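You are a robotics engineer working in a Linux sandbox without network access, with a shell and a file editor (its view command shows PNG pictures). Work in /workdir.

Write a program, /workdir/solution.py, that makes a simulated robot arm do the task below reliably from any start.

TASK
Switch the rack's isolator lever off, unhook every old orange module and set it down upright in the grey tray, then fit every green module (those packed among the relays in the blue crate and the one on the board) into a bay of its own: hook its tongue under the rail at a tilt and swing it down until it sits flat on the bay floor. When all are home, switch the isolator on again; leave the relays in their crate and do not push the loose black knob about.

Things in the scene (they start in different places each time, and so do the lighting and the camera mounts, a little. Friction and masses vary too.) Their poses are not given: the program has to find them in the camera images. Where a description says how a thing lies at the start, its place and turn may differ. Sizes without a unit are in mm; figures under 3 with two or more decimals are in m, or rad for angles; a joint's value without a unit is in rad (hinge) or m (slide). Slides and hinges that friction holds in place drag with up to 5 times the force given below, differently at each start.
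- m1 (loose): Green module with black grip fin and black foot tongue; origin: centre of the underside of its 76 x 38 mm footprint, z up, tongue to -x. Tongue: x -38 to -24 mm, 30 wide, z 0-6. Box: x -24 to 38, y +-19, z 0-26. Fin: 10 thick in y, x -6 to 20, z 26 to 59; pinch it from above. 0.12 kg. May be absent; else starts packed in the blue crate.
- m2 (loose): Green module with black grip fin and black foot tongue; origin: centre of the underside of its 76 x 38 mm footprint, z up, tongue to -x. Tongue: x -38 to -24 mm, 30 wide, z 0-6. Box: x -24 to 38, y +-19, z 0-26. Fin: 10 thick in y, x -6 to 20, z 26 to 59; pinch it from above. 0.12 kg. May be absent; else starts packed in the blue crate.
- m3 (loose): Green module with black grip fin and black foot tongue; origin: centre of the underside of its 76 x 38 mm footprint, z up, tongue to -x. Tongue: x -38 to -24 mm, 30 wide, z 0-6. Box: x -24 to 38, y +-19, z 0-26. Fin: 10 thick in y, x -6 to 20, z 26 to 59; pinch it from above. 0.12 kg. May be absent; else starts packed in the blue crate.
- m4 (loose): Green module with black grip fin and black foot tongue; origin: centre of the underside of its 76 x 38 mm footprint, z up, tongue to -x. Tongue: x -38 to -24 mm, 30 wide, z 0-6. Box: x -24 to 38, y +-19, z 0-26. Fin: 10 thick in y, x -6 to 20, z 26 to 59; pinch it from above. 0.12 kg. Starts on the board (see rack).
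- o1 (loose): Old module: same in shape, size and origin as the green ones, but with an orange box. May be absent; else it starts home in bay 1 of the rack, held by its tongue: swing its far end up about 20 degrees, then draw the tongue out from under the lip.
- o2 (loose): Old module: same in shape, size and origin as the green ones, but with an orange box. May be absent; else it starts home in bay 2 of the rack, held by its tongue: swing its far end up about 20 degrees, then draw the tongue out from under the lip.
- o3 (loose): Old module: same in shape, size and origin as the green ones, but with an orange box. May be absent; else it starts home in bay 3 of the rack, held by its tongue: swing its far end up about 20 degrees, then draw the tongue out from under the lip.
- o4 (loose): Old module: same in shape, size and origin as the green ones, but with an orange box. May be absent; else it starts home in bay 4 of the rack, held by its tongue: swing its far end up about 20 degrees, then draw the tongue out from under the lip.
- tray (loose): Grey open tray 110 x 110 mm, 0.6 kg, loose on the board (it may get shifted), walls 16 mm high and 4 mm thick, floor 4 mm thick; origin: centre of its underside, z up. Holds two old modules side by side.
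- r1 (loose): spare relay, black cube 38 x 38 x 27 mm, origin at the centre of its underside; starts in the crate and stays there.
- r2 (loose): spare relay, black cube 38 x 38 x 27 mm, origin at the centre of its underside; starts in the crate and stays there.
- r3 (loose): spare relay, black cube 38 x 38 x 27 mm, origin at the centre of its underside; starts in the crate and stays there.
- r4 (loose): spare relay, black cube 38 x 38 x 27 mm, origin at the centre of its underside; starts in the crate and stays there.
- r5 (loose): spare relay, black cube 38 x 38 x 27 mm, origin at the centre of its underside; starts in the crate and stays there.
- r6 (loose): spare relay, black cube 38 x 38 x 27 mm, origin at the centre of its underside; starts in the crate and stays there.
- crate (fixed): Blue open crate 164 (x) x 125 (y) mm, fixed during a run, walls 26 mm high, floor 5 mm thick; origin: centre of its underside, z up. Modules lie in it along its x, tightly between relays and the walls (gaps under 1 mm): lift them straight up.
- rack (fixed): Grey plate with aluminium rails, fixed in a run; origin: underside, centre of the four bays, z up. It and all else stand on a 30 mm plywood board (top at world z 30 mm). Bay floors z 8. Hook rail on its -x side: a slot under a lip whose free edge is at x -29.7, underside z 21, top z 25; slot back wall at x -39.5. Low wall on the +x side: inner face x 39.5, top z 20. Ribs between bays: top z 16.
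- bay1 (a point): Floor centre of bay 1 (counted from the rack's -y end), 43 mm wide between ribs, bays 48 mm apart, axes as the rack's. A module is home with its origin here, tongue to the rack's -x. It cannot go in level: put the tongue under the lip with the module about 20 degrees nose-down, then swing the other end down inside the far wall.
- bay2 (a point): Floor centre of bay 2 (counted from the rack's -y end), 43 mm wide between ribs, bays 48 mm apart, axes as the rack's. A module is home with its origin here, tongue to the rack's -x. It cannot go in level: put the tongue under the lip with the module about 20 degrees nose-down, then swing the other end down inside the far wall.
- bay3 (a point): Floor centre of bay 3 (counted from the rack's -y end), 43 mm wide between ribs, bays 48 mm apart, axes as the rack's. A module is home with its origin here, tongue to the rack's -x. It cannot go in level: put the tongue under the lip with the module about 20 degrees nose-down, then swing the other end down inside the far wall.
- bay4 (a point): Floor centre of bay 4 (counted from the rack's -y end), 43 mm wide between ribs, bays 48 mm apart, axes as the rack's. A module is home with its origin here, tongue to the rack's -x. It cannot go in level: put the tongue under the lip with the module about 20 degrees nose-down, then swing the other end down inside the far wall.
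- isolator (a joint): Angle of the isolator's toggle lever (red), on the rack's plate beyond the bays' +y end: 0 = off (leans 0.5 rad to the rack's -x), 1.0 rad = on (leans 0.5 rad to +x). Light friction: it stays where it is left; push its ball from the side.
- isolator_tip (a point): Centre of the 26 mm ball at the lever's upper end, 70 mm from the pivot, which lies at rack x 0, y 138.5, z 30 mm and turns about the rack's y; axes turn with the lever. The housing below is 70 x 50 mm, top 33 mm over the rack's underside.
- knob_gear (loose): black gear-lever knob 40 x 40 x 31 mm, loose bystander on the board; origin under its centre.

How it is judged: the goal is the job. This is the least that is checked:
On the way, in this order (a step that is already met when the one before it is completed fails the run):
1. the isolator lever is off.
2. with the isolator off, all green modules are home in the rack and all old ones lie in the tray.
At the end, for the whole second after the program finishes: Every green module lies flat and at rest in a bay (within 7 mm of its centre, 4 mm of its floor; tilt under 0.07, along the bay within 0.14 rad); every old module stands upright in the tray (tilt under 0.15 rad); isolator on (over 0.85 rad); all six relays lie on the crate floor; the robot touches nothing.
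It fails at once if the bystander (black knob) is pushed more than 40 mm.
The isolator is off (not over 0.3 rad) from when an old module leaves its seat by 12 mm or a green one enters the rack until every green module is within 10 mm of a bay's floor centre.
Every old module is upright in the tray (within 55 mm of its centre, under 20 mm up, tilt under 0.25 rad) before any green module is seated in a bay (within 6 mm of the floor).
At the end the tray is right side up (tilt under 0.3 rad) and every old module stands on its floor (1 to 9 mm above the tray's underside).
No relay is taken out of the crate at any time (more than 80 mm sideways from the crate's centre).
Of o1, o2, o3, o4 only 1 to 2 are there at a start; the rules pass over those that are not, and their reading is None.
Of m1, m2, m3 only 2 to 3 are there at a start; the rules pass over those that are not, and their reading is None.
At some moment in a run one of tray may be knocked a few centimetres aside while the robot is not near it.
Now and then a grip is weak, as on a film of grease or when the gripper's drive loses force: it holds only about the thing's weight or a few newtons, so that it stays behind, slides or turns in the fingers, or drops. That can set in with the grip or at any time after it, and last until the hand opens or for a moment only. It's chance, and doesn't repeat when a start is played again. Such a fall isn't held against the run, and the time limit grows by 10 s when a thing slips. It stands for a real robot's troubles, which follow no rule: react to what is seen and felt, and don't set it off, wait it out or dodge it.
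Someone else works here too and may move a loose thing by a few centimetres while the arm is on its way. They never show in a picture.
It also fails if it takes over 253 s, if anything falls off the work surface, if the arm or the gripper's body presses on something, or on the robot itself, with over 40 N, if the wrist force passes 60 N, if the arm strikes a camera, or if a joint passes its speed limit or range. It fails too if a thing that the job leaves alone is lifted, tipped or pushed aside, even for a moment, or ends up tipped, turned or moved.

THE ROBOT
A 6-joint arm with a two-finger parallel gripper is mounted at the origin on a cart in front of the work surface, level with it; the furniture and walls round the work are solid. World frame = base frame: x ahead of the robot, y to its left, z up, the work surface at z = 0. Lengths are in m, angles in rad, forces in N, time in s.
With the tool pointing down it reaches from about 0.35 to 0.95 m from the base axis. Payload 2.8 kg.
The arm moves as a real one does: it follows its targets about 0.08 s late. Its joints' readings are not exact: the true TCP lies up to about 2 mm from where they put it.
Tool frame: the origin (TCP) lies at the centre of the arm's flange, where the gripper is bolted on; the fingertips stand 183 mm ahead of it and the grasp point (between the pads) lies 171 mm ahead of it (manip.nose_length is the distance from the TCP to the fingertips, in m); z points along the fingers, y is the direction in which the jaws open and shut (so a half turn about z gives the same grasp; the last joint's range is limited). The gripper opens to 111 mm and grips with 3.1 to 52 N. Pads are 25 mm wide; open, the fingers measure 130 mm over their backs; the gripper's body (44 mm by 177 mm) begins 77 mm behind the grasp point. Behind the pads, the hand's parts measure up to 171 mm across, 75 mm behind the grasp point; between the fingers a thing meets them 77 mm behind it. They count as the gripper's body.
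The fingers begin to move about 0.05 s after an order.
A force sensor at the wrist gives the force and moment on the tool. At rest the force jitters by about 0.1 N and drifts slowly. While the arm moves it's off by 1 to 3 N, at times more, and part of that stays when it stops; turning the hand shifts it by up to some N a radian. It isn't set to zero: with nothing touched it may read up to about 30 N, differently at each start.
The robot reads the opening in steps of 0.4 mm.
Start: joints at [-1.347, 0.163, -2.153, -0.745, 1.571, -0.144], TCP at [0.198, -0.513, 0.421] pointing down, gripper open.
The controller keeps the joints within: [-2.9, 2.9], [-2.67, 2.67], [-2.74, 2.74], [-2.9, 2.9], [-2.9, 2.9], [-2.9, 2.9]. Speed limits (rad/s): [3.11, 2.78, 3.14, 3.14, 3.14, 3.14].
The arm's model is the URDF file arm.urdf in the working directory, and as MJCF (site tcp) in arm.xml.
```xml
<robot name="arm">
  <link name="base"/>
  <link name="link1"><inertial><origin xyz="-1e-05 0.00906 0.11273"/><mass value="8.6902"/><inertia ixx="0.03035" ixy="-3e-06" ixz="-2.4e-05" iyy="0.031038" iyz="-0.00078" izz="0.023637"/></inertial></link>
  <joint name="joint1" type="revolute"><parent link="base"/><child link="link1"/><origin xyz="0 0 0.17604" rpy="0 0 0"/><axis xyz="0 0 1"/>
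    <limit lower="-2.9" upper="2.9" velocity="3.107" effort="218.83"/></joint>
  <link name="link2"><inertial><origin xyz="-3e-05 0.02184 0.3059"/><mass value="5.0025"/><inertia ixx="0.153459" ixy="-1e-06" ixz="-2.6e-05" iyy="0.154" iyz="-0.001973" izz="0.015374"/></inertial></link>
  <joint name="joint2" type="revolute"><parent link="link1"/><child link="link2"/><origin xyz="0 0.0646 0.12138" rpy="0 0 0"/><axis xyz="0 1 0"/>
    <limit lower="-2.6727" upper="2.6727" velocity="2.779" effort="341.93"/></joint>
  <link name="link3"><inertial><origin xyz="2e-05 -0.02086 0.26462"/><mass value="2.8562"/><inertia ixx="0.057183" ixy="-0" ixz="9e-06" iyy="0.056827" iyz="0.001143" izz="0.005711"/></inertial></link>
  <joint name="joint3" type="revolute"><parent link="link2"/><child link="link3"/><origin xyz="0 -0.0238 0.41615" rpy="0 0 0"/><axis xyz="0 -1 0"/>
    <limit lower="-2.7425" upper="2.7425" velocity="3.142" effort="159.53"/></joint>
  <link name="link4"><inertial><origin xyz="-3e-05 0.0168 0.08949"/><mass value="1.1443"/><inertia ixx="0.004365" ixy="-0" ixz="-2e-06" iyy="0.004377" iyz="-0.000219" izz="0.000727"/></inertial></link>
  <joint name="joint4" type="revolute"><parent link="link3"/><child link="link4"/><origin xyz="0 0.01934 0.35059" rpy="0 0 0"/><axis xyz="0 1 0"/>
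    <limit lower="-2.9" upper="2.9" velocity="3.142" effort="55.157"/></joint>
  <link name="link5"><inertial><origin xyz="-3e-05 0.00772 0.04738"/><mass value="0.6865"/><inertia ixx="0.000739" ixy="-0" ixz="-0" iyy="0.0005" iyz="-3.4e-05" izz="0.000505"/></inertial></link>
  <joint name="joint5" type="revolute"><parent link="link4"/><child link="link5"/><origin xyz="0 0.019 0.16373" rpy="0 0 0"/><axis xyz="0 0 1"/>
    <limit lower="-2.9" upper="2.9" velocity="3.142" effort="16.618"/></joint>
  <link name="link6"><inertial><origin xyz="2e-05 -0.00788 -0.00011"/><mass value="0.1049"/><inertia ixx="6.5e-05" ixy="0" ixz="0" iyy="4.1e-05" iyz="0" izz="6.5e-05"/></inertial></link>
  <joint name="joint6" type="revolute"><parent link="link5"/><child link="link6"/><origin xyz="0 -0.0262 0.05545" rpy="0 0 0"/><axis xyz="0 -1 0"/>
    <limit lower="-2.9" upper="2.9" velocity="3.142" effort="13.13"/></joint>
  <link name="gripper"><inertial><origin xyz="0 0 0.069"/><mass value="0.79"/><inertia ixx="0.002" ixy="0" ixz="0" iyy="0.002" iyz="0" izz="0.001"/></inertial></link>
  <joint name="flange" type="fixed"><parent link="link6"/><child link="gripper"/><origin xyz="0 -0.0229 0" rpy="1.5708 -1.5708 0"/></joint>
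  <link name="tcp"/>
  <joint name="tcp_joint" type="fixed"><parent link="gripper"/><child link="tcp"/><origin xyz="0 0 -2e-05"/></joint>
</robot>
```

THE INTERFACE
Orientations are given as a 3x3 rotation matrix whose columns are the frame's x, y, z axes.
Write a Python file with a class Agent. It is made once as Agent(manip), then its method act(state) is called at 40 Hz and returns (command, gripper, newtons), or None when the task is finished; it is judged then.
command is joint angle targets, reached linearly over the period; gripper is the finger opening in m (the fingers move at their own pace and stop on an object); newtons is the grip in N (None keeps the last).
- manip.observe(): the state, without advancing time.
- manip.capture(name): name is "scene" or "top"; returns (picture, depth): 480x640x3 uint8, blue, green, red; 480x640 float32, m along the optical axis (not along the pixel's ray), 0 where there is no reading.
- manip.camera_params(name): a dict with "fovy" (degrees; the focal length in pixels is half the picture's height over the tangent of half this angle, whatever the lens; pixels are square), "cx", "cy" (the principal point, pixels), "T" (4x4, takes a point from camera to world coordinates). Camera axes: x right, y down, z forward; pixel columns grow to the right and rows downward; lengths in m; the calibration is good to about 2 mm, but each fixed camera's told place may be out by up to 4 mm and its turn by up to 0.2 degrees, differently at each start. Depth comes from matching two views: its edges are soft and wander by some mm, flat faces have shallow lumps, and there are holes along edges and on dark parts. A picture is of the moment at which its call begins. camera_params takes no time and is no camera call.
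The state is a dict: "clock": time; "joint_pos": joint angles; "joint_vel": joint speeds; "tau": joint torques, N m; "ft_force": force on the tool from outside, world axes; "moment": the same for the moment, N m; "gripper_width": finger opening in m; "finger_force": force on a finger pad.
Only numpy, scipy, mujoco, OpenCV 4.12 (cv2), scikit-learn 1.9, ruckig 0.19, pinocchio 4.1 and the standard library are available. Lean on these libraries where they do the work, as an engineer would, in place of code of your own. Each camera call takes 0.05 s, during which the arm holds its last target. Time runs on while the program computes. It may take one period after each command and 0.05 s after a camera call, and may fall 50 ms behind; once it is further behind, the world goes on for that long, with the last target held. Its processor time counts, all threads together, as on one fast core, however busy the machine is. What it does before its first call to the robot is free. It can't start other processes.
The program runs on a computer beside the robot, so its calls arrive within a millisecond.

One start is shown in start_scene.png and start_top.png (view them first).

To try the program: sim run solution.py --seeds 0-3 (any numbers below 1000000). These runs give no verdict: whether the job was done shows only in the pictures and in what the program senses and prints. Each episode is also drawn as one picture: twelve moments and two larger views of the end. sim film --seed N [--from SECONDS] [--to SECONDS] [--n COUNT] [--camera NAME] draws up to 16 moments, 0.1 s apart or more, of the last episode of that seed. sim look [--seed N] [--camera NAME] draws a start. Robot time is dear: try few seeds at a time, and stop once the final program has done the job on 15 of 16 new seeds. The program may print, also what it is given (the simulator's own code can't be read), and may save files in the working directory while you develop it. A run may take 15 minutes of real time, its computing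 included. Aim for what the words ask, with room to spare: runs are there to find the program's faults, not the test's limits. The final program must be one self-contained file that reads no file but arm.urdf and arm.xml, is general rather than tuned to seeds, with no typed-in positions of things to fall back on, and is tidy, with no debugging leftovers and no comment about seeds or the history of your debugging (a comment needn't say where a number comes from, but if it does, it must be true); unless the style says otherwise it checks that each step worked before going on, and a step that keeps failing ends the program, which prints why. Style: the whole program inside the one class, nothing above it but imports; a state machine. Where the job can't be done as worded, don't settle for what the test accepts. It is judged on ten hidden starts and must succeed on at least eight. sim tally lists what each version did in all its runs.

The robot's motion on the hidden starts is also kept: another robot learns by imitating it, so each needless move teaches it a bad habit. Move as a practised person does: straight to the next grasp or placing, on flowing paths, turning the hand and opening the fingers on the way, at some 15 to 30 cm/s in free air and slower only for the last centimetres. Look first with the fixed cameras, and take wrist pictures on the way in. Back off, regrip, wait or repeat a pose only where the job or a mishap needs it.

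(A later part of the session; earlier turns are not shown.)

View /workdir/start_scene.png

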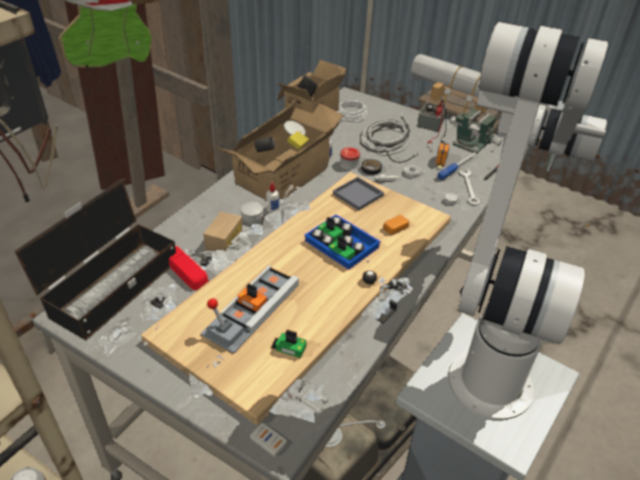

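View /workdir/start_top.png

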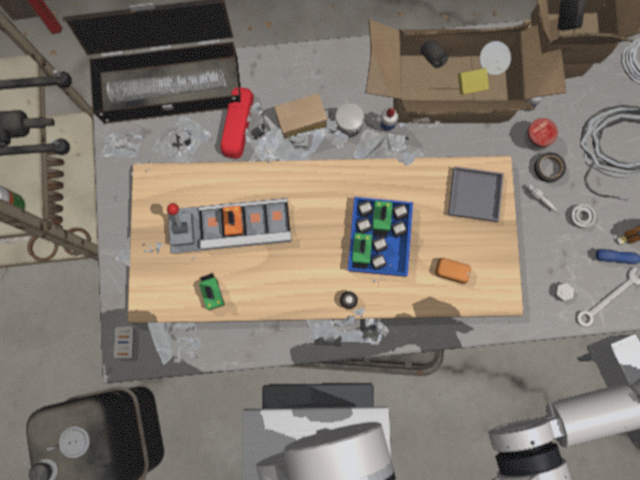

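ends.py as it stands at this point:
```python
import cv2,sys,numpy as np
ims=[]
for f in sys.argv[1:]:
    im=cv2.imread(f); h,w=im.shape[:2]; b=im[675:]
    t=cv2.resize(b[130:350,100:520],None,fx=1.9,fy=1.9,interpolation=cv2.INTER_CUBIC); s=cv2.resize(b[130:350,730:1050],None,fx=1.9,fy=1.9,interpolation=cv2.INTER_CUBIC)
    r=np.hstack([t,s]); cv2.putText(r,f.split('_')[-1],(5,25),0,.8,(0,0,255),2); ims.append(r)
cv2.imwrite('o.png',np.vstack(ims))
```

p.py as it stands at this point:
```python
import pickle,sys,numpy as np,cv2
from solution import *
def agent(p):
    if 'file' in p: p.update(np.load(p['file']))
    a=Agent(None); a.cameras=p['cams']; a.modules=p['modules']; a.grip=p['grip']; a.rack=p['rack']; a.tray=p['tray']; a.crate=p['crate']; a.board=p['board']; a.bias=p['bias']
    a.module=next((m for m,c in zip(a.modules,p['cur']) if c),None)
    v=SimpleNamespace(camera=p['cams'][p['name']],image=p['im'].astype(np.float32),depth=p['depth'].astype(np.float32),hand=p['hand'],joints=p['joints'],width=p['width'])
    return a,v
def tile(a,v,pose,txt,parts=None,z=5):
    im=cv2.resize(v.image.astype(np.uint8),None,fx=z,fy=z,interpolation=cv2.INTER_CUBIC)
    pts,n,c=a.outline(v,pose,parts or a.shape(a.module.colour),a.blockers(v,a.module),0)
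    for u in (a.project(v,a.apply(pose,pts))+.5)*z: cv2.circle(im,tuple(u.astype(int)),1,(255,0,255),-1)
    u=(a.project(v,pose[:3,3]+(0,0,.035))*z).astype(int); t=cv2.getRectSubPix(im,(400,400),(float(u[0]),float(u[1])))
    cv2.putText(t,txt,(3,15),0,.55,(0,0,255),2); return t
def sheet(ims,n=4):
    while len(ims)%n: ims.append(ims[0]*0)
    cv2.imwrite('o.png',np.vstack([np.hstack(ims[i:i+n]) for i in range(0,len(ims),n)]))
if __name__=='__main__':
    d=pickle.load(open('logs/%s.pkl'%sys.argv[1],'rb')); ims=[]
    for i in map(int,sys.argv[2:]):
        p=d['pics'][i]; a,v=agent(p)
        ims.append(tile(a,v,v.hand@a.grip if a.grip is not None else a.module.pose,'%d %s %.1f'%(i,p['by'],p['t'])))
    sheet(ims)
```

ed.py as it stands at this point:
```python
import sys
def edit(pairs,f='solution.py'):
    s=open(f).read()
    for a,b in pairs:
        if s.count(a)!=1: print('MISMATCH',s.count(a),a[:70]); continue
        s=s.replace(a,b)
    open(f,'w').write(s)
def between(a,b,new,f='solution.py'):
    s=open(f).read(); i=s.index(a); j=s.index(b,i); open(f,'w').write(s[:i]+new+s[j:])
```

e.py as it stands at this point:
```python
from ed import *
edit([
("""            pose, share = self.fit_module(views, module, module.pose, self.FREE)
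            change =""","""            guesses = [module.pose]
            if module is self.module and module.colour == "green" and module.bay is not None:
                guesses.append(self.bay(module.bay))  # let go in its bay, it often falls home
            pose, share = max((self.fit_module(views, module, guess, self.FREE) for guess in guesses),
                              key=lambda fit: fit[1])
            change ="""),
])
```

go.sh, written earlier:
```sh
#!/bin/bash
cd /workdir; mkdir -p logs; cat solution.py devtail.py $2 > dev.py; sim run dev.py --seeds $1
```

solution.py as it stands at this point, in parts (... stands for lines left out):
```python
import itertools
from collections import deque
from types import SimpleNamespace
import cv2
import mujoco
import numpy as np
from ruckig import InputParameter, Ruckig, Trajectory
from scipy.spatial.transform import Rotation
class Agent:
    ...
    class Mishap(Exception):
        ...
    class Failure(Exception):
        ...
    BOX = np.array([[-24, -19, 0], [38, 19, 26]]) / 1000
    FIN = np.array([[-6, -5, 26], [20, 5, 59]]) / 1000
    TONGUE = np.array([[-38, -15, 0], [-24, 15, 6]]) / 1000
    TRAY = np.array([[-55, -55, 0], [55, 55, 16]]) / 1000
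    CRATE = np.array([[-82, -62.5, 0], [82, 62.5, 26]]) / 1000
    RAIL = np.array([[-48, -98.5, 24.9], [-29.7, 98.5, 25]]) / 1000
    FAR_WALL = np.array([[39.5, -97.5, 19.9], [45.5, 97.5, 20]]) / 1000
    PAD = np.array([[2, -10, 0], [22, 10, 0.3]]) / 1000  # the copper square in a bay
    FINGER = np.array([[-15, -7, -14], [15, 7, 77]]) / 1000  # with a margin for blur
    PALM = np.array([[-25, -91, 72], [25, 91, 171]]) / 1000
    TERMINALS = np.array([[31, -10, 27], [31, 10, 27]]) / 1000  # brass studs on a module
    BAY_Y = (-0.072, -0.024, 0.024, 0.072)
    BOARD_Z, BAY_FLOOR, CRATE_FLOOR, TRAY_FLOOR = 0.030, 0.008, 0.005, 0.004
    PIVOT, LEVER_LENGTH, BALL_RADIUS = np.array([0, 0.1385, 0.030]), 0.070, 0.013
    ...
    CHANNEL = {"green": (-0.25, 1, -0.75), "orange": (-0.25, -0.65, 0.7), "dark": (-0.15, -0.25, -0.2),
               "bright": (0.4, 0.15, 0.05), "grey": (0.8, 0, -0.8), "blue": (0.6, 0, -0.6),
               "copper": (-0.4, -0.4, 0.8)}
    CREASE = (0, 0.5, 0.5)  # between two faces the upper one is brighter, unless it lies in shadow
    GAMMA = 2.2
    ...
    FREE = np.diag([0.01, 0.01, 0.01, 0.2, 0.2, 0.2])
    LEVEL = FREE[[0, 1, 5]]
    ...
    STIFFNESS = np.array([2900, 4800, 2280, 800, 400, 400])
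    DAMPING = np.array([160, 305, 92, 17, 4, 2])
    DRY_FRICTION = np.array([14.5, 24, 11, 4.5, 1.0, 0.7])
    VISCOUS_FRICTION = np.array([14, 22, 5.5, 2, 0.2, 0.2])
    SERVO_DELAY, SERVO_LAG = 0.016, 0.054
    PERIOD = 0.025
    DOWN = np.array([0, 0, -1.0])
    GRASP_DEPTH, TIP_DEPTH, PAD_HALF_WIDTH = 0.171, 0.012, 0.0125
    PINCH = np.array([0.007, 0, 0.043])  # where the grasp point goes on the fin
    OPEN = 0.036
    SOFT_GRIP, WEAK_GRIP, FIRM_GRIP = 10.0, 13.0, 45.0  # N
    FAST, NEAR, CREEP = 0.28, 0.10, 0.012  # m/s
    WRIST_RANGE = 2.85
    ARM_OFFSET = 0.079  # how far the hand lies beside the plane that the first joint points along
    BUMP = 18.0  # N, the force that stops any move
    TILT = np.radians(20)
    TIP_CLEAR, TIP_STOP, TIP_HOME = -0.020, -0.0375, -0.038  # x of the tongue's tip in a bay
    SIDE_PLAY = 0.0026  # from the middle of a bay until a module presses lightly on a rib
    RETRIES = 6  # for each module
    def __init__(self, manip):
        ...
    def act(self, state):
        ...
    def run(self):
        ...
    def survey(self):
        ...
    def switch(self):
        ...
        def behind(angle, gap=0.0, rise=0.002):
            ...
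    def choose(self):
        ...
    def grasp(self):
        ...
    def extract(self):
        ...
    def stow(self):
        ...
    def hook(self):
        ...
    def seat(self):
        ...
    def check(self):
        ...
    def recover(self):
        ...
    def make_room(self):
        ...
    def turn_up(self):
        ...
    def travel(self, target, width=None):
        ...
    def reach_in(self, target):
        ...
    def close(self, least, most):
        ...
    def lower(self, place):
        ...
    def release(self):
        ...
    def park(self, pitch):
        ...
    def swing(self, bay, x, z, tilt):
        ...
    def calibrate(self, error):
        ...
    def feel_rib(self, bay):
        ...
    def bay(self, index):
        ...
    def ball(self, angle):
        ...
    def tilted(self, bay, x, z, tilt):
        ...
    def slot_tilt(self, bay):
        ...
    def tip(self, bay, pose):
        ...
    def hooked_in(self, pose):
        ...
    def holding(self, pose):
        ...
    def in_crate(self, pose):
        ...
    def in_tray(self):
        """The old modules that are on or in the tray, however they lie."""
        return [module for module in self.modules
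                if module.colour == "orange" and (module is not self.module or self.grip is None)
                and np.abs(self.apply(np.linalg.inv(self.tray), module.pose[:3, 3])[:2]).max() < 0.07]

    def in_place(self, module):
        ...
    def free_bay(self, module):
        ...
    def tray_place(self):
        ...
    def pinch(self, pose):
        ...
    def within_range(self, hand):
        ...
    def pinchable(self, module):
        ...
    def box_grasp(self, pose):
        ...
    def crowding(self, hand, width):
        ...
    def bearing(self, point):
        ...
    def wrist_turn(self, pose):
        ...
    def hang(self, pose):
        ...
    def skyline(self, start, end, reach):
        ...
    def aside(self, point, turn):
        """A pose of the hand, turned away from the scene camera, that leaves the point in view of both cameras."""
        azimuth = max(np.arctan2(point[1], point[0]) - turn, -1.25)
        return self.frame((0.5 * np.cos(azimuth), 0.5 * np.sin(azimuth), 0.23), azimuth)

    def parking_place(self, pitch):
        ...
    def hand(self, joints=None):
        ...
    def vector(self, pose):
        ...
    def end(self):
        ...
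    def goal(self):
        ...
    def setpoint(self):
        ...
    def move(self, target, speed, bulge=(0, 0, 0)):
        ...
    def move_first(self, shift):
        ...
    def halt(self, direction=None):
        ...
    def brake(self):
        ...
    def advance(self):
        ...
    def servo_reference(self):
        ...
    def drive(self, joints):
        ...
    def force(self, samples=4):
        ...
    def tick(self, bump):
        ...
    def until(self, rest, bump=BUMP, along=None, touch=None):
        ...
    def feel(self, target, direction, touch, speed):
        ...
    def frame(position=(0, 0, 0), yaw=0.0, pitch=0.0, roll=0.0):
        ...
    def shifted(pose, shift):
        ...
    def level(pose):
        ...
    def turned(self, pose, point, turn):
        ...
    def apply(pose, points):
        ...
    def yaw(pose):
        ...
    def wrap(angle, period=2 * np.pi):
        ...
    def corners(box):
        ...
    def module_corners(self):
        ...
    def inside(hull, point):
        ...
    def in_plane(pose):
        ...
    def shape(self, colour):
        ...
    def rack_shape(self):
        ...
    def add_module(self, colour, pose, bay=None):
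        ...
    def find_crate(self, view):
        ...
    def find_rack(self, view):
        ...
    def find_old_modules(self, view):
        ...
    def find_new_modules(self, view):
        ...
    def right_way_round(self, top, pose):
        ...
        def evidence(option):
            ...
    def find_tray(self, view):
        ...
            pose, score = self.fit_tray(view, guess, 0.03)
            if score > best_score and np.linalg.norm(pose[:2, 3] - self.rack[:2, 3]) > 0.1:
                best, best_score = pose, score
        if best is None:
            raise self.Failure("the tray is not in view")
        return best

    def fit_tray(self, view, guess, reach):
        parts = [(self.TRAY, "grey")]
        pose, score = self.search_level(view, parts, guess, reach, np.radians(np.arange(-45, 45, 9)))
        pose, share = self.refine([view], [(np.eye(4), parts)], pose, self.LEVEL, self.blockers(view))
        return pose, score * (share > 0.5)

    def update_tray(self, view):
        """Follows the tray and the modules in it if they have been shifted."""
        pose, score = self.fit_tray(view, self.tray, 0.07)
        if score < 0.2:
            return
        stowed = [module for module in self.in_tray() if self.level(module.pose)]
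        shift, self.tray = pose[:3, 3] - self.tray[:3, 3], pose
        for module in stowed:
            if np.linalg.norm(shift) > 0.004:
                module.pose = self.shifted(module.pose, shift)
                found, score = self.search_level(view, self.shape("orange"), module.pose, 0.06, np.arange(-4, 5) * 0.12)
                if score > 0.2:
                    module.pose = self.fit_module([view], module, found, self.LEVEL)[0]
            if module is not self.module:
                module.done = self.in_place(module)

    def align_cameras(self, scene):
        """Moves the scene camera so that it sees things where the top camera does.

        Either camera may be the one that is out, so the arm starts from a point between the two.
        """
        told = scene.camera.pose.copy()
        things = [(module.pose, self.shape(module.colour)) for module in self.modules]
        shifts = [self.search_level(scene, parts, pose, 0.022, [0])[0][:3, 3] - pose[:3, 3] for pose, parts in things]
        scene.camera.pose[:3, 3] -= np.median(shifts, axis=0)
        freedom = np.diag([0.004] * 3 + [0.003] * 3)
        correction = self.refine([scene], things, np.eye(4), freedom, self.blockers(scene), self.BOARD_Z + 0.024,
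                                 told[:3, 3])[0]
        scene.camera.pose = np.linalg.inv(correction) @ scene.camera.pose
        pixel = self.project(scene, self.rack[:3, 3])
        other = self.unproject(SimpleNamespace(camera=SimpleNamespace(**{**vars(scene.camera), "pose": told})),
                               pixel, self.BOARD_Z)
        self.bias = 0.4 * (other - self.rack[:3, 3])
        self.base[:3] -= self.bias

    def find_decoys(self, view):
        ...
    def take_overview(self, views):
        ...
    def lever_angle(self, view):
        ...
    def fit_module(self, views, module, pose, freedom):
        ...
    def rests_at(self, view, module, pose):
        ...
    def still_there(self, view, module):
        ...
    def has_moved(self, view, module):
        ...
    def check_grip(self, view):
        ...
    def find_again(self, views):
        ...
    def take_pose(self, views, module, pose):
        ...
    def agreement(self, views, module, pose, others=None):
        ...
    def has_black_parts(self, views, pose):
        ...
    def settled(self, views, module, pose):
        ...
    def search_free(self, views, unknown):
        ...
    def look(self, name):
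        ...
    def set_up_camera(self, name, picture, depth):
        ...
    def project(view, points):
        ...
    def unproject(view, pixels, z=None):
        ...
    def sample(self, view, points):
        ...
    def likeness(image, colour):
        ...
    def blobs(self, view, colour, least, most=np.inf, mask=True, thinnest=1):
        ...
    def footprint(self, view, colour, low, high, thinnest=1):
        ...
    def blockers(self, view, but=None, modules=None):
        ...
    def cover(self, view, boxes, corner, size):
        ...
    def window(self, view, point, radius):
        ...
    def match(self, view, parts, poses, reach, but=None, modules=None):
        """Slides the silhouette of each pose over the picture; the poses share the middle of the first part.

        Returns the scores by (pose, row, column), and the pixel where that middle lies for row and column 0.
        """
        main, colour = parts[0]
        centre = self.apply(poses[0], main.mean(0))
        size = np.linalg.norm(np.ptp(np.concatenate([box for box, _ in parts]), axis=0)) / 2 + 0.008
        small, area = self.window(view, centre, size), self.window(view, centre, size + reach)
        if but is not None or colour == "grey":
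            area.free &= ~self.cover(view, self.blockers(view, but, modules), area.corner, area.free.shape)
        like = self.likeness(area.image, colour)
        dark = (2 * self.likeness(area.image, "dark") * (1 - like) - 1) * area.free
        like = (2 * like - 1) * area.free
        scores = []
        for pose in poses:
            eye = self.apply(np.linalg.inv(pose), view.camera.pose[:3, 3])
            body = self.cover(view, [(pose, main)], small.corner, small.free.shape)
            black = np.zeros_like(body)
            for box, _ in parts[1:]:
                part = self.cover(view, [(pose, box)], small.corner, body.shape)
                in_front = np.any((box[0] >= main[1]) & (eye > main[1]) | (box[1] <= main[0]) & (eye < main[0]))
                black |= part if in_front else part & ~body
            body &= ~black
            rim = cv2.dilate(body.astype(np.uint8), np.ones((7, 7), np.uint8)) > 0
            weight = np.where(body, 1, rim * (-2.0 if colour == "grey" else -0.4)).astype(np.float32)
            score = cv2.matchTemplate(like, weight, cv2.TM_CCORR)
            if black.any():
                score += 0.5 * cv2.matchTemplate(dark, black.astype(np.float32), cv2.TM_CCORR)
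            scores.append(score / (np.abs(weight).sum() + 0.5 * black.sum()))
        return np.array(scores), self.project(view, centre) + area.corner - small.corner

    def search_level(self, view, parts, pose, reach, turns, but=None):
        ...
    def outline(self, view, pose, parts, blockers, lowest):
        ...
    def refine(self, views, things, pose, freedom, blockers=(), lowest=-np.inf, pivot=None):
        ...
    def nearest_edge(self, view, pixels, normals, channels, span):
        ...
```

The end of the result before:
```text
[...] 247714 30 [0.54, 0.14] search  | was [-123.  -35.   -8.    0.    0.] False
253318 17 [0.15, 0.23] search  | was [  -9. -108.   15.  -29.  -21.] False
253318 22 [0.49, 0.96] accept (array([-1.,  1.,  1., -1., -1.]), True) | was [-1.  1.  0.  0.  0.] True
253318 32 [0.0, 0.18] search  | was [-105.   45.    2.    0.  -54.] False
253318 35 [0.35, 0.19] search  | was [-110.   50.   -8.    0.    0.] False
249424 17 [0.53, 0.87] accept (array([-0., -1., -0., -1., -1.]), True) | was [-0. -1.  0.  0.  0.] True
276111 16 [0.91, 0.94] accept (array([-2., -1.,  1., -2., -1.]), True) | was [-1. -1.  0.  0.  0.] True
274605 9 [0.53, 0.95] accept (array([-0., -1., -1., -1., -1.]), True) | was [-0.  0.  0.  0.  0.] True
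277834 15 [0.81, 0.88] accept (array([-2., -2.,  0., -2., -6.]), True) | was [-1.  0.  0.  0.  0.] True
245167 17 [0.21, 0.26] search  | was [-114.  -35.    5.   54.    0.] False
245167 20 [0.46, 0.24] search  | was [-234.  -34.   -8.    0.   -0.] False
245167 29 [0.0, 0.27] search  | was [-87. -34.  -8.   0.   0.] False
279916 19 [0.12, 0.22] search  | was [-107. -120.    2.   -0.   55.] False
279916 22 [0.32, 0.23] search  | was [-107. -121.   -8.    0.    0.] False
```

```bash
cd /workdir && awk 'length>120{print FNR" "length}' solution.py; for n in $(grep -oP '(?<=def )\w+' solution.py) $(grep -oP '\b[A-Z][A-Z_]{2,}\b' solution.py | sort -u); do c=$(grep -ow "$n" solution.py | wc -l); [ $c -lt 2 ] && echo unused $n; done; grep -n -i -E 'seed|debug|print' solution.py; sed -n 125,330p solution.py
```

```text
unused __init__
unused act
120:            print(f"Stopped: {reason}.")
131:                print(f"{self.state['clock']:.1f} s, {state.__name__}: {mishap}.")
139:        self.board = self.footprint(top, "wood", self.BOARD_Z - 0.012, self.BOARD_Z + 0.012, 3)
846:        hull = self.footprint(view, "blue", self.BOARD_Z - 0.005, self.BOARD_Z + 0.04)
1230:    def footprint(self, view, colour, low, high, thinnest=1):
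        """Runs one state after another."""
        state = self.survey
        while state:
            try:
                state = yield from state()
            except self.Mishap as mishap:
                print(f"{self.state['clock']:.1f} s, {state.__name__}: {mishap}.")
                self.trouble, state = mishap, self.recover

    # ------------------------------------------------------------------ states

    def survey(self):
        """Finds everything from above and brings the two cameras into agreement."""
        top, scene = self.look("top"), self.look("scene")
        self.board = self.footprint(top, "wood", self.BOARD_Z - 0.012, self.BOARD_Z + 0.012, 3)
        self.crate = self.find_crate(top)
        self.rack = self.find_rack(top)
        self.find_old_modules(top)
        self.find_new_modules(top)
        self.tray = self.find_tray(top)
        self.align_cameras(scene)
        self.take_overview([top, scene])
        self.decoys = self.find_decoys(top)
        yield
        return self.switch

    def switch(self):
        """Pushes the lever's ball over with the closed fingers until the lever meets its stop."""
        self.module, wanted = None, 1 - self.lever
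        sense = 2 * wanted - 1
        heading = sense * self.rack[:3, 0]
        standoff = self.BALL_RADIUS + self.PAD_HALF_WIDTH - 0.001  # the contact gives a little

        def behind(angle, gap=0.0, rise=0.002):
            return self.rack @ self.frame(self.ball(angle) + (-sense * (standoff + gap), 0, rise))

        angle = self.lever
        for _ in range(3):
            yield from self.travel(behind(angle, 0.014), width=0.0)
            self.move(behind(angle, 0.014), self.FAST)
            yield from self.until(0.012)
            self.tare = self.force()
            nearly = wanted - 0.14 * sense
            if (nearly - angle) * sense > 0:
                self.move(behind(nearly), self.NEAR, bulge=(0, 0, 0.009 * abs(nearly - angle)))
            yield from self.until(0.002, bump=35)
            drag = max((self.tare - self.force()) @ heading, 0)
            stopped = yield from self.feel(behind(wanted, -0.010, -0.002), heading, 1.6 * drag + 4, 0.018)
            error = (self.hand() - behind(wanted))[:3, 3] @ heading
            self.move(self.shifted(self.goal(), -0.008 * heading), self.NEAR)
            yield from self.until(0.005, bump=45)
            self.move(self.shifted(self.goal(), (0, 0, 0.045)), self.FAST)
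            yield from self.until(0.001 if wanted else 0.025, bump=45)
            seen = self.lever_angle(self.look("scene"))
            if seen is None:
                seen = self.lever_angle(self.look("top"))
            felt = stopped and abs(error) < 0.009
            if felt if seen is None else abs(seen - wanted) < (0.2 if stopped else 0.12):
                self.calibrate(heading * np.clip(error, -0.009, 0.009) * stopped)
                self.lever = wanted
                return None if wanted else self.choose
            angle = angle if seen is None else seen
        raise self.Failure("the isolator does not switch " + ("on" if wanted else "off"))

    def choose(self):
        """Old modules come first, then the crate's from the rack's side, then the one on the board."""
        yield
        waiting = [module for module in self.modules if not module.done]
        if not waiting:
            return self.switch
        self.module = min(waiting, key=lambda module: (
            module.colour == "green", -module.tries, not self.in_crate(module.pose) and module.colour == "green",
            np.linalg.norm(module.pose[:2, 3] - self.rack[:2, 3])))
        return self.grasp if not self.module.tries or self.pinchable(self.module) else self.turn_up

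    def grasp(self):
        """Pinches the module's fin after a last look on the way in; one on the board is looked for first."""
        module = self.module
        if not module.tries and module.pose[2, 3] < self.BOARD_Z + 0.001:
            self.has_moved(self.look("scene"), module)
        for _ in range(3):
            yield from self.travel(self.within_range(self.pinch(module.pose)), width=self.OPEN)
            moved = self.has_moved(self.look("scene"), module)
            if moved is None and not module.tries:
                raise self.Mishap("the module is not where it was")
            if not moved:
                break
        target = self.pinch(module.pose)
        yield from self.reach_in(self.within_range(target))
        yield from self.close(0.0085, 0.0125)
        short = self.apply(np.linalg.inv(self.hand()), target[:3, 3]) * (1, 0, 1)
        self.grip = self.frame(short) @ np.linalg.inv(target) @ module.pose
        module.bay = self.hooked_in(module.pose)
        return self.extract

    def extract(self):
        """Frees the module from under the rack's lip, if it is there; anything else lifts straight up."""
        bay, roll = self.module.bay, self.module.pose[2, 1]
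        if bay is not None:
            if self.level(self.module.pose) and not any(module.done for module in self.modules):
                yield from self.feel_rib(bay)
            elif self.landed_high and abs(roll) > 0.1:  # it was set down on the rib at its higher side
                self.calibrate(-np.sign(roll) * 0.002 * self.rack[:3, 1])
            x = self.tip(bay, self.goal() @ self.grip)[0]
            self.swing(bay, max(x, self.TIP_HOME) + 0.002, 0.0018, self.slot_tilt(bay))
            yield from self.until(0.004)
            if self.module.colour == "green":
                return self.seat
            self.move(self.holding(self.tilted(bay, self.TIP_CLEAR, 0.002, self.TILT)), self.NEAR)
            yield from self.until(0.005)
        return self.stow if self.module.colour == "orange" else self.hook

    def stow(self):
        """Sets an old module down in the tray, which may have been shifted meanwhile."""
        place = self.tray_place()
        if place is None:
            return self.make_room
        for attempt in range(4):
            yield from self.travel(self.holding(place))
            view = self.look("scene")
            self.check_grip(view)
            yield
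            self.update_tray(view)
            aim, place = place, self.tray_place()
            if place is None:
                return self.make_room
            if attempt < 3 and np.linalg.norm(place[:2, 3] - aim[:2, 3]) > 0.012:
                continue
            if abs((yield from self.lower(place))) < 0.005:
                break
        yield from self.release()
        return self.check

    def hook(self):
        """Brings a new module down nose first until its tongue touches the floor in front of the lip."""
        self.module.bay = self.free_bay(self.module)
        bay = self.module.bay
        yield from self.travel(self.holding(self.tilted(bay, self.TIP_CLEAR, 0, self.TILT / 4)))
        self.check_grip(self.look("scene"))
        height = yield from self.lower(self.tilted(bay, self.TIP_CLEAR, 0, self.TILT))
        if not -0.0065 < height < 0.006:
            raise self.Mishap("the tongue did not meet the bay's floor where it should")
        self.grip = self.frame(-height * self.hand()[2, :3]) @ self.grip
        self.landed_high = height > 0.0015
        return self.seat

    def seat(self):
        """Slides the tongue to the back of the slot and swings the far end down."""
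        bay = self.module.bay
        inward, tilt = -self.rack[:3, 0], self.slot_tilt(bay)
        x = min(self.tip(bay, self.goal() @ self.grip)[0], self.TIP_STOP + 0.004)
        self.move(self.holding(self.tilted(bay, x, 0.0012, tilt)), self.NEAR / 2)
        self.move_first((0, 0, 0.0013))
        yield from self.until(0.0015)
        touched = yield from self.feel(self.holding(self.tilted(bay, self.TIP_STOP - 0.006, 0.0012, tilt)),
                                       inward, 3.0, self.CREEP)
        miss = self.tip(bay, self.hand() @ self.grip)[0] - self.TIP_STOP
        if not touched or miss > 0.005:
            raise self.Mishap("the tongue did not meet the back of the slot where it should")
        self.grip = self.frame(miss * inward @ self.hand()[:3, :3]) @ self.grip
        self.move_first(-0.0008 * inward)
        self.swing(bay, self.TIP_HOME + 0.0004, 0.0006, 0)
        blocked = yield from self.until(0.0005, bump=25, along=self.DOWN, touch=6.0)
        if blocked and (self.hand() @ self.grip)[2, 0] > (0.025 if self.landed_high else 0.13):
            raise self.Mishap("the far end came down on something")
        yield from self.release()
        return self.check

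    def check(self):
        """Looks, as the hand rises, whether the module rests where it belongs; again if the fingers hid it."""
        module, floor = self.module, self.BOARD_Z + self.TRAY_FLOOR
        expected = (self.bay(module.bay) if module.colour == "green"
                    else self.frame((*module.pose[:2, 3], floor), self.yaw(module.pose)))
        self.move(self.shifted(self.goal(), (0, 0, 0.05)), self.FAST)
        for rest in 0.028, 0:
            yield from self.until(rest)
            view = self.look("scene")
            module.pose, share = self.rests_at(view, module, expected)
            if module.colour == "orange":
                yield
                self.update_tray(view)
            module.done = share > 0.5 and self.in_place(module)
            if module.done:
                break
        else:
            raise self.Mishap("the module does not rest where it belongs")
        if all(other.done for other in self.modules):
            self.update_tray(self.look("top"))
        return self.choose

    def recover(self):
        """Lets go, and finds the modules again; the arm steps aside only if this one is not where it was."""
        module, bumped = self.module, np.linalg.norm(self.force(1) - self.tare) > 8
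        yield from self.brake()
        if module is None or module.tries >= self.RETRIES:
            raise self.Failure(f"a step keeps failing: {self.trouble}" if module else self.trouble)
        module.tries += 1
        yield from self.release()
        hand = self.goal()
        self.move(self.shifted(hand, max(self.BOARD_Z + 0.115 - hand[2, 3], 0) * hand[:3, 2]), 1.5 * self.NEAR)
        yield from self.until(0.001, bump=45)
        self.tare = self.force()
        if not bumped and self.still_there(self.look("scene"), module):
            return self.choose
        for turn in (0.6, 2.0):
            yield from self.travel(self.aside(hand[:3, 3], turn), width=self.OPEN)
```

```bash
cd /workdir && md5sum solution.py; sim run solution.py --seeds 800-803 && python ends.py $(ls -t pics/film_*_80[0-3].png | head -4 | sort -t_ -k3)
```

View /workdir/o.png

```text
a9390e66b8a1b2fb9c01d872c7f05340  solution.py
seed 800: ran (47.32 s, 0.19 s of it while the program computed)
  peaks (forces smoothed over 0.04 s; joint_speed as a share of its limit): {'wrist_N': 13.83, 'joint_speed': 0.6}; upsets: ['m4 was moved 15 mm at 2.3 s', 'tray knocked at 44.8 s']
seed 801: stopped at 24.65 s: the force at the wrist passed 60 N (24.65 s, 0.18 s of it while the program computed)
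  peaks (forces smoothed over 0.04 s; joint_speed as a share of its limit): {'wrist_N': 61.97, 'joint_speed': 0.26}; upsets: ['tray knocked at 20.3 s']
  printed:
    24.6 s, stow: the hand met something.
seed 802: ran (64.46 s, 0.31 s of it while the program computed)
  peaks (forces smoothed over 0.04 s; joint_speed as a share of its limit): {'wrist_N': 20.67, 'joint_speed': 0.67}; upsets: ['tray knocked at 27.3 s']
  printed:
    32.3 s, seat: the tongue did not meet the back of the slot where it should.
seed 803: ran (57.14 s, 0.17 s of it while the program computed)
  peaks (forces smoothed over 0.04 s; joint_speed as a share of its limit): {'wrist_N': 21.43, 'joint_speed': 0.64}; upsets: ['m4 was moved 28 mm at 2.7 s', 'tray knocked at 10.8 s']
seed 800 drawn, picture: /workdir/pics/film_210_800.png
seed 801 drawn, picture: /workdir/pics/film_210_801.png
seed 802 drawn, picture: /workdir/pics/film_210_802.png
seed 803 drawn, picture: /workdir/pics/film_210_803.png
4 run
```

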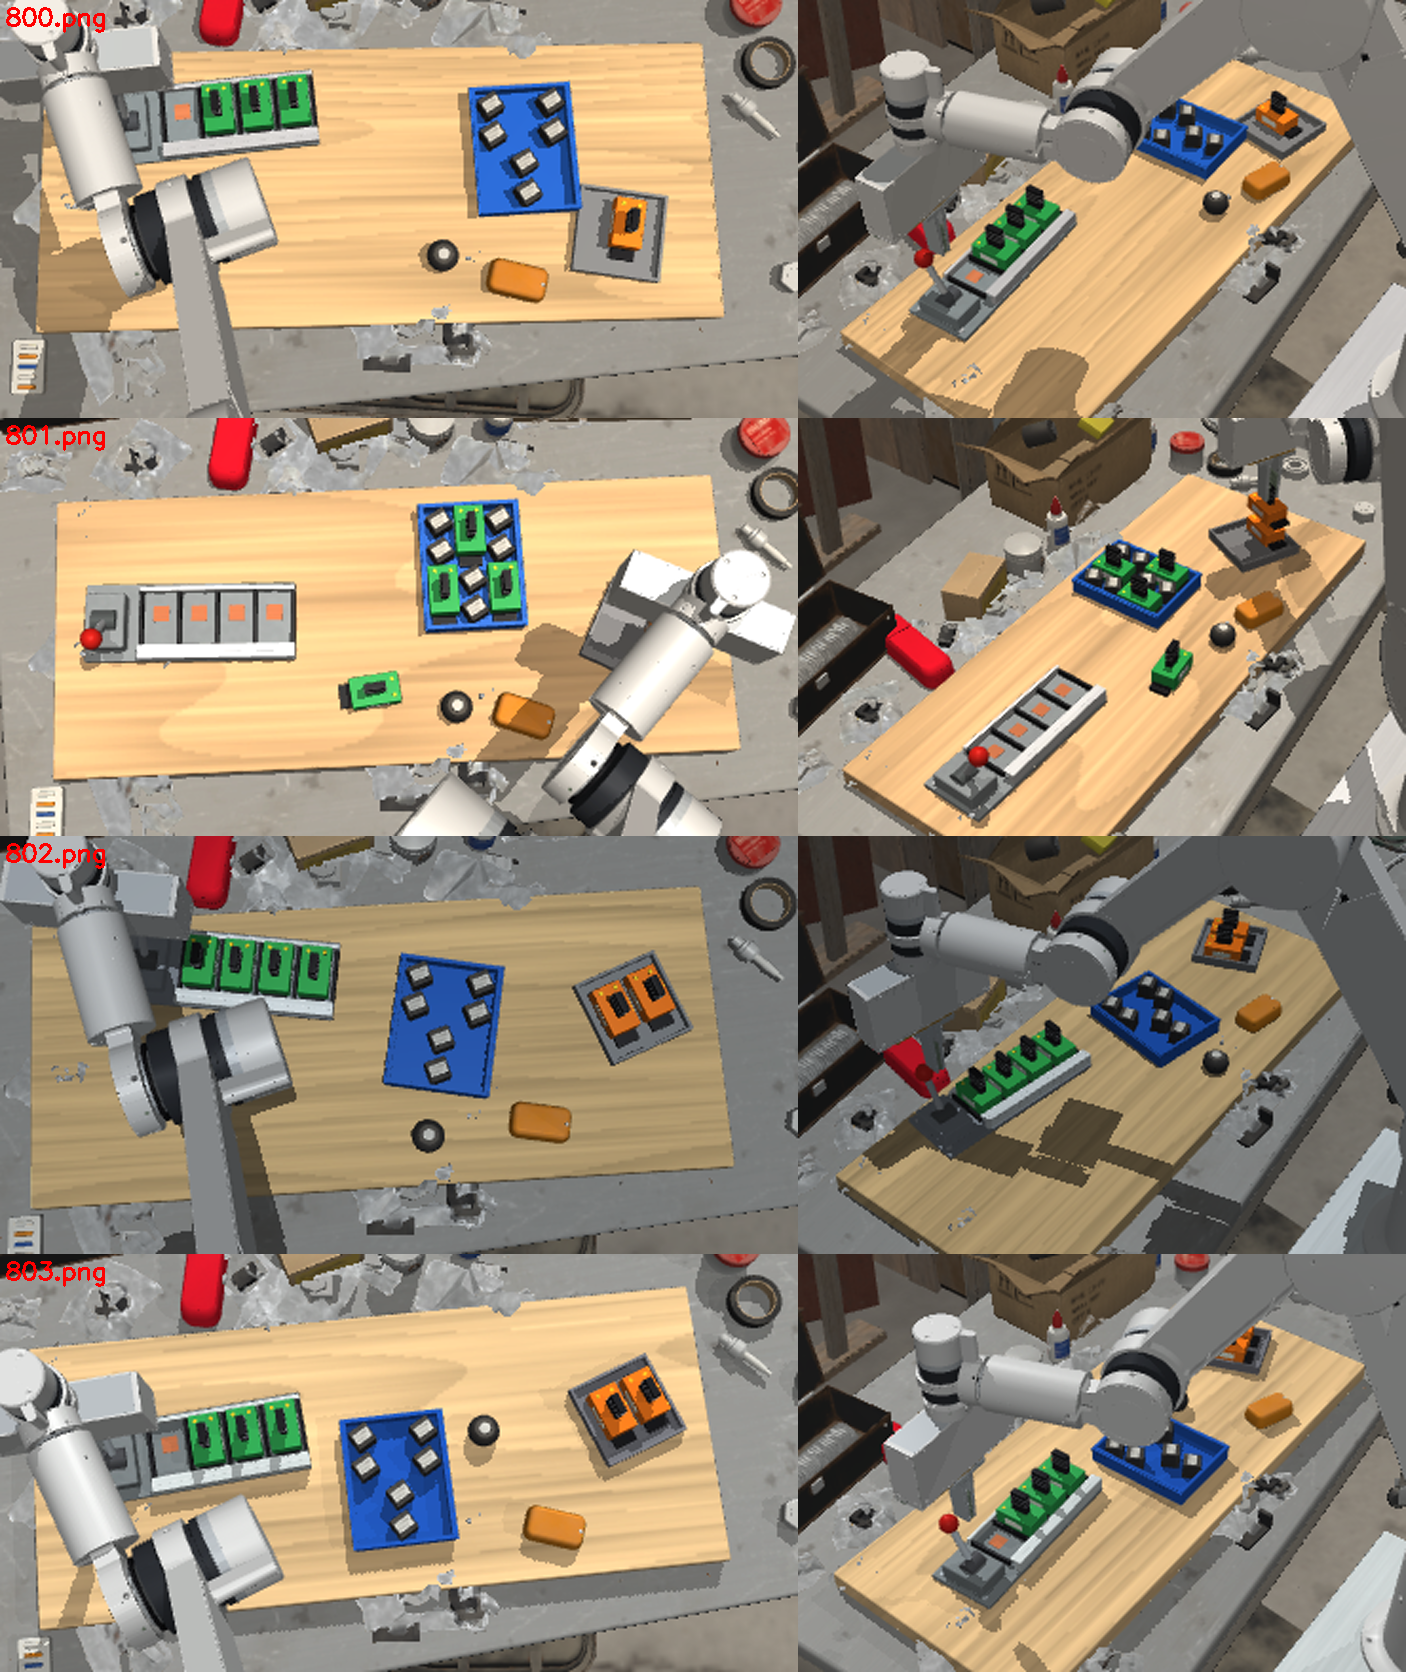

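```bash
cd /workdir && ./go.sh 801 stop.py | grep key; f=$(ls -t logs/*.txt | head -1); awk '$1>14' $f | cut -c1-125; python - <<'E'
from p import *
import glob,os
d=pickle.load(open(sorted(glob.glob('logs/*.pkl'),key=os.path.getmtime)[-1],'rb')); P=d['pics']; ims=[]
for i,p in enumerate(P):
    if p['t']>21:
        a,v=agent(p); m=[m for m in a.modules if m.colour=='orange' and m is not a.module][0]
        print(i,(np.linalg.inv(a.tray)@m.pose)[:3,3].round(3),m.done)
        ims.append(tile(a,v,m.pose,'%d %s %.1f'%(i,p['name'],p['t']),None,4)); ims.append(tile(a,v,a.tray,'tray',[(a.TRAY,'grey')],4))
sheet(ims[:12])
E
```

View /workdir/o.png

```text
    key 264782 done [np.True_, False, False, False, False, False] tries [0, 0, 0, 0, 0, 0] lever 0 bias [-2.9 -3.4  0. ]
15.42 FEEL True [ 0.  0. -1.] 
15.42 LOWER -0.032
15.89 LOOK 5 scene check
15.89   refine rests_at d [-2.9 -0.   2.9] [0.    0.007 0.   ] share 0.852
15.89   refine rests_at d [ 0.2 -2.4  0. ] [0. 0. 0.] share 0.852
15.97   search grey [ 2.4 -4.2  0. ] 0.489
15.97   refine fit_tray d [-3.7  2.1  0. ] [0.    0.    0.007] share 0.989
18.59 LOOK 6 scene grasp
18.59   refine has_moved d [-0.4  0.8  0. ] [ 0.    0.   -0.04] share 0.986
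24.22 LOOK 7 scene stow
24.22   refine check_grip d [-1.2 -0.   2. ] [ 0.    -0.003  0.   ] share 0.821
24.22   refine check_grip d [0.2 0.  0. ] [-0. -0.  0.] share 0.778
24.22 GRIP2 [ -6.954   0.    -43.057] -0.0
24.29   search grey [43.  63.8  0. ] 0.353
24.29   refine fit_tray d [ 5.7 -3.9  0. ] [ 0.     0.    -0.006] share 0.491
24.29 LOOK 8 top lower
7 [ 0.    -0.027  0.004] True
8 [ 0.    -0.027  0.004] True
```

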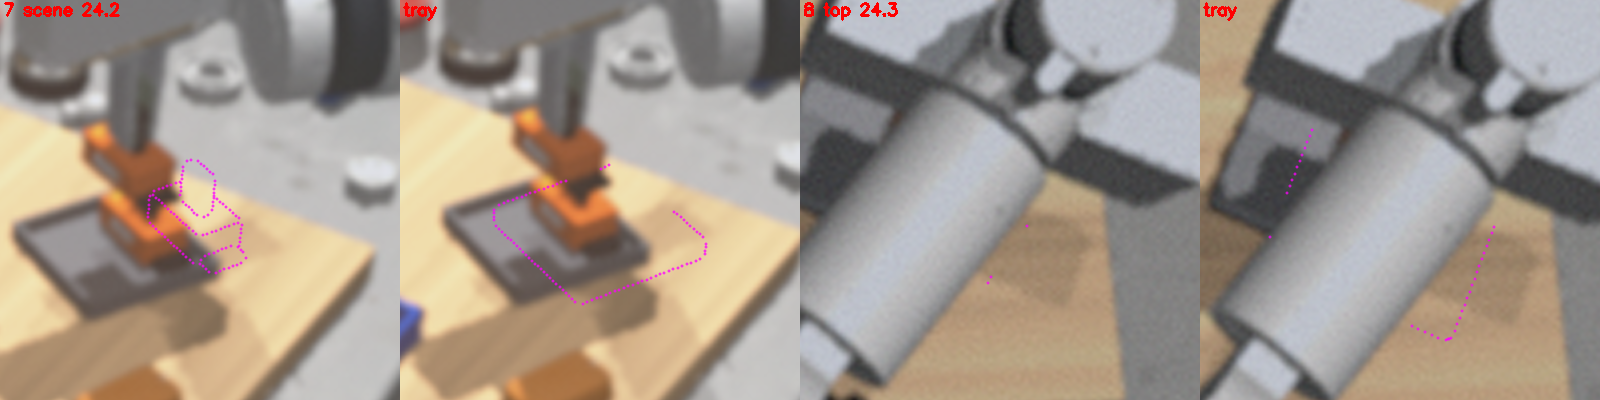

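```bash
cd /workdir && cp solution.py v18.py && cat > e.py <<'E'
from ed import *
between("    def fit_tray(","    def align_cameras(",'''    def fit_tray(self, view, guess, reach):
        parts = [(self.TRAY, "grey")]
        pose, score = self.search_level(view, parts, guess, reach, np.radians(np.arange(-45, 45, 9)))
        carried = [(self.shifted(module.pose, (pose - guess)[:3, 3]), *part)
                   for module in self.in_tray() for part in self.shape("orange")[:2]]
        pose, share = self.refine([view], [(np.eye(4), parts)], pose, self.LEVEL, self.blockers(view) + carried)
        return pose, score * (share > 0.5)

    def update_tray(self, view):
        """Follows the tray and the modules in it if they have been shifted; returns whether all were seen."""
        pose, score = self.fit_tray(view, self.tray, 0.08)
        if score < 0.2:
            return False
        stowed = [module for module in self.in_tray() if self.level(module.pose) and module is not self.module]
        shift, self.tray = pose[:3, 3] - self.tray[:3, 3], pose
        for module in stowed:
            module.pose = self.shifted(module.pose, shift * (np.linalg.norm(shift) > 0.004))
        seen = [self.has_moved(view, module) is not None for module in stowed]
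        for module in stowed:
            module.done = self.in_place(module)
        return all(seen)

''')
between("    def stow(self):","    def hook(self):",'''    def stow(self):
        """Sets an old module down in the tray, which is looked at before setting off and again on arriving."""
        self.update_tray(self.look("top"))
        place, looked_again = self.tray_place(), False
        for _ in range(5):
            if place is None:
                return self.make_room
            yield from self.travel(self.holding(place))
            view = self.look("scene")
            self.check_grip(view)
            yield
            if not self.update_tray(view) and not looked_again:
                yield from self.travel(self.aside(self.tray[:3, 3], -0.5))
                if not self.update_tray(self.look("top")):
                    raise self.Failure("the tray or the module in it is not in view")
                place, looked_again = self.tray_place(), True
                continue
            aim, place = place, self.tray_place()
            if place is not None and np.linalg.norm(place[:2, 3] - aim[:2, 3]) < 0.012:
                if abs((yield from self.lower(place))) < 0.005:
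                    yield from self.release()
                    return self.check
        yield from self.park(0)
        raise self.Mishap("the module does not get down to the tray's floor")

''')
edit([
("""        if but is not None or colour == "grey":
            area.free &= ~self.cover(view, self.blockers(view, but, modules), area.corner, area.free.shape)
""","""        if colour == "grey":  # what stands in the tray moves with it, so it is left out by its colour
            area.free &= self.likeness(area.image, "orange") < 0.5
            modules = []
        if but is not None or colour == "grey":
            area.free &= ~self.cover(view, self.blockers(view, but, modules), area.corner, area.free.shape)
"""),
("""        return [module for module in self.modules
                if module.colour == "orange" and""","""        return [module for module in self.modules
                if self.tray is not None and module.colour == "orange" and"""),
('''"""A pose of the hand, turned away from the scene camera, that leaves the point in view of both cameras."""''',
 '''"""A raised pose of the hand that leaves the point in view; a positive turn leads away from the scene camera."""'''),
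])
E
python e.py; awk 'length>120{print FNR" "length}' solution.py; cat > t12.py <<'E'
from p import *
import glob,os,copy,time
rng=np.random.default_rng(0); E=[];M=[];rej=[];bad=[];T=[]
for f in sorted(glob.glob('logs/*.pkl'),key=os.path.getmtime):
    d=pickle.load(open(f,'rb')); P=d['pics']
    for i,p in enumerate(P):
        if p['by']=='stow' and p['name']=='scene' and hasattr(p['modules'][0],'tries'):
            a,v=agent(p)
            if not hasattr(v.camera,'balance'):
                c=v.image[::4,::4].reshape(-1,3); g=np.median(c[(np.ptp(c,axis=1)<.14*c.max(1))&(c.max(1)>100)],0); v.image*=g.mean()/g
            a.modules=copy.deepcopy(a.modules); a.module=a.modules[p['cur'].index(True)]
            ok=a.update_tray(v)
            if not ok: rej.append((f[5:11],i,'plain')); continue
            tray=a.tray.copy(); mods=copy.deepcopy(a.modules); st=[k for k,m in enumerate(a.modules) if any(m is x for x in a.in_tray())]
            if f[5:11]=='264782': print(i,((tray-p['tray'])[:2,3]*1e3).round(),[(np.linalg.inv(tray)@mods[k].pose)[:3,3].round(3) for k in st])
            for k in range(12 if st else 4):
                a.modules=copy.deepcopy(mods); a.module=a.modules[p['cur'].index(True)]
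                ang=rng.uniform(0,6.28); s=rng.uniform(.015,.06)*np.array([np.cos(ang),np.sin(ang),0]); t=rng.uniform(-.2,.2)
                a.tray=a.turned(a.shifted(tray,s),(0,0,0),(0,0,t))
                for j in st: a.modules[j].pose=a.shifted(a.tray@np.linalg.inv(tray)@mods[j].pose,-s*rng.uniform(0,.3))
                t0=time.process_time(); ok=a.update_tray(v); T.append(time.process_time()-t0)
                if not ok: rej.append((f[5:11],i)); continue
                e=np.linalg.norm((a.tray-tray)[:2,3])*1e3; m=max([np.linalg.norm((a.modules[j].pose-mods[j].pose)[:2,3])*1e3 for j in st] or [0]); E.append(e); M.append(m)
                if e>4 or m>4: bad.append((f[5:11],i,round(float(e)),round(float(m))))
print(len(E),'cpu',max(T),'rej',len(rej),sorted(set(rej)),'bad',bad)
E
python t12.py
```

```text
503 123
4 [ 0. -2.] []
7 [30. 26.] [array([ 0.001, -0.027,  0.004])]
233 cpu 0.035980996000000154 rej 23 [('253318', 13), ('255037', 9), ('261136', 9), ('279916', 15)] bad [('256339', 10, 0, 5), ('256339', 10, 3, 4), ('244010', 19, 0, 5), ('253318', 13, 0, 4), ('253318', 13, 0, 6), ('261136', 9, 0, 5), ('255037', 9, 0, 4), ('279916', 15, 0, 6), ('264782', 7, 0, 6)]
```

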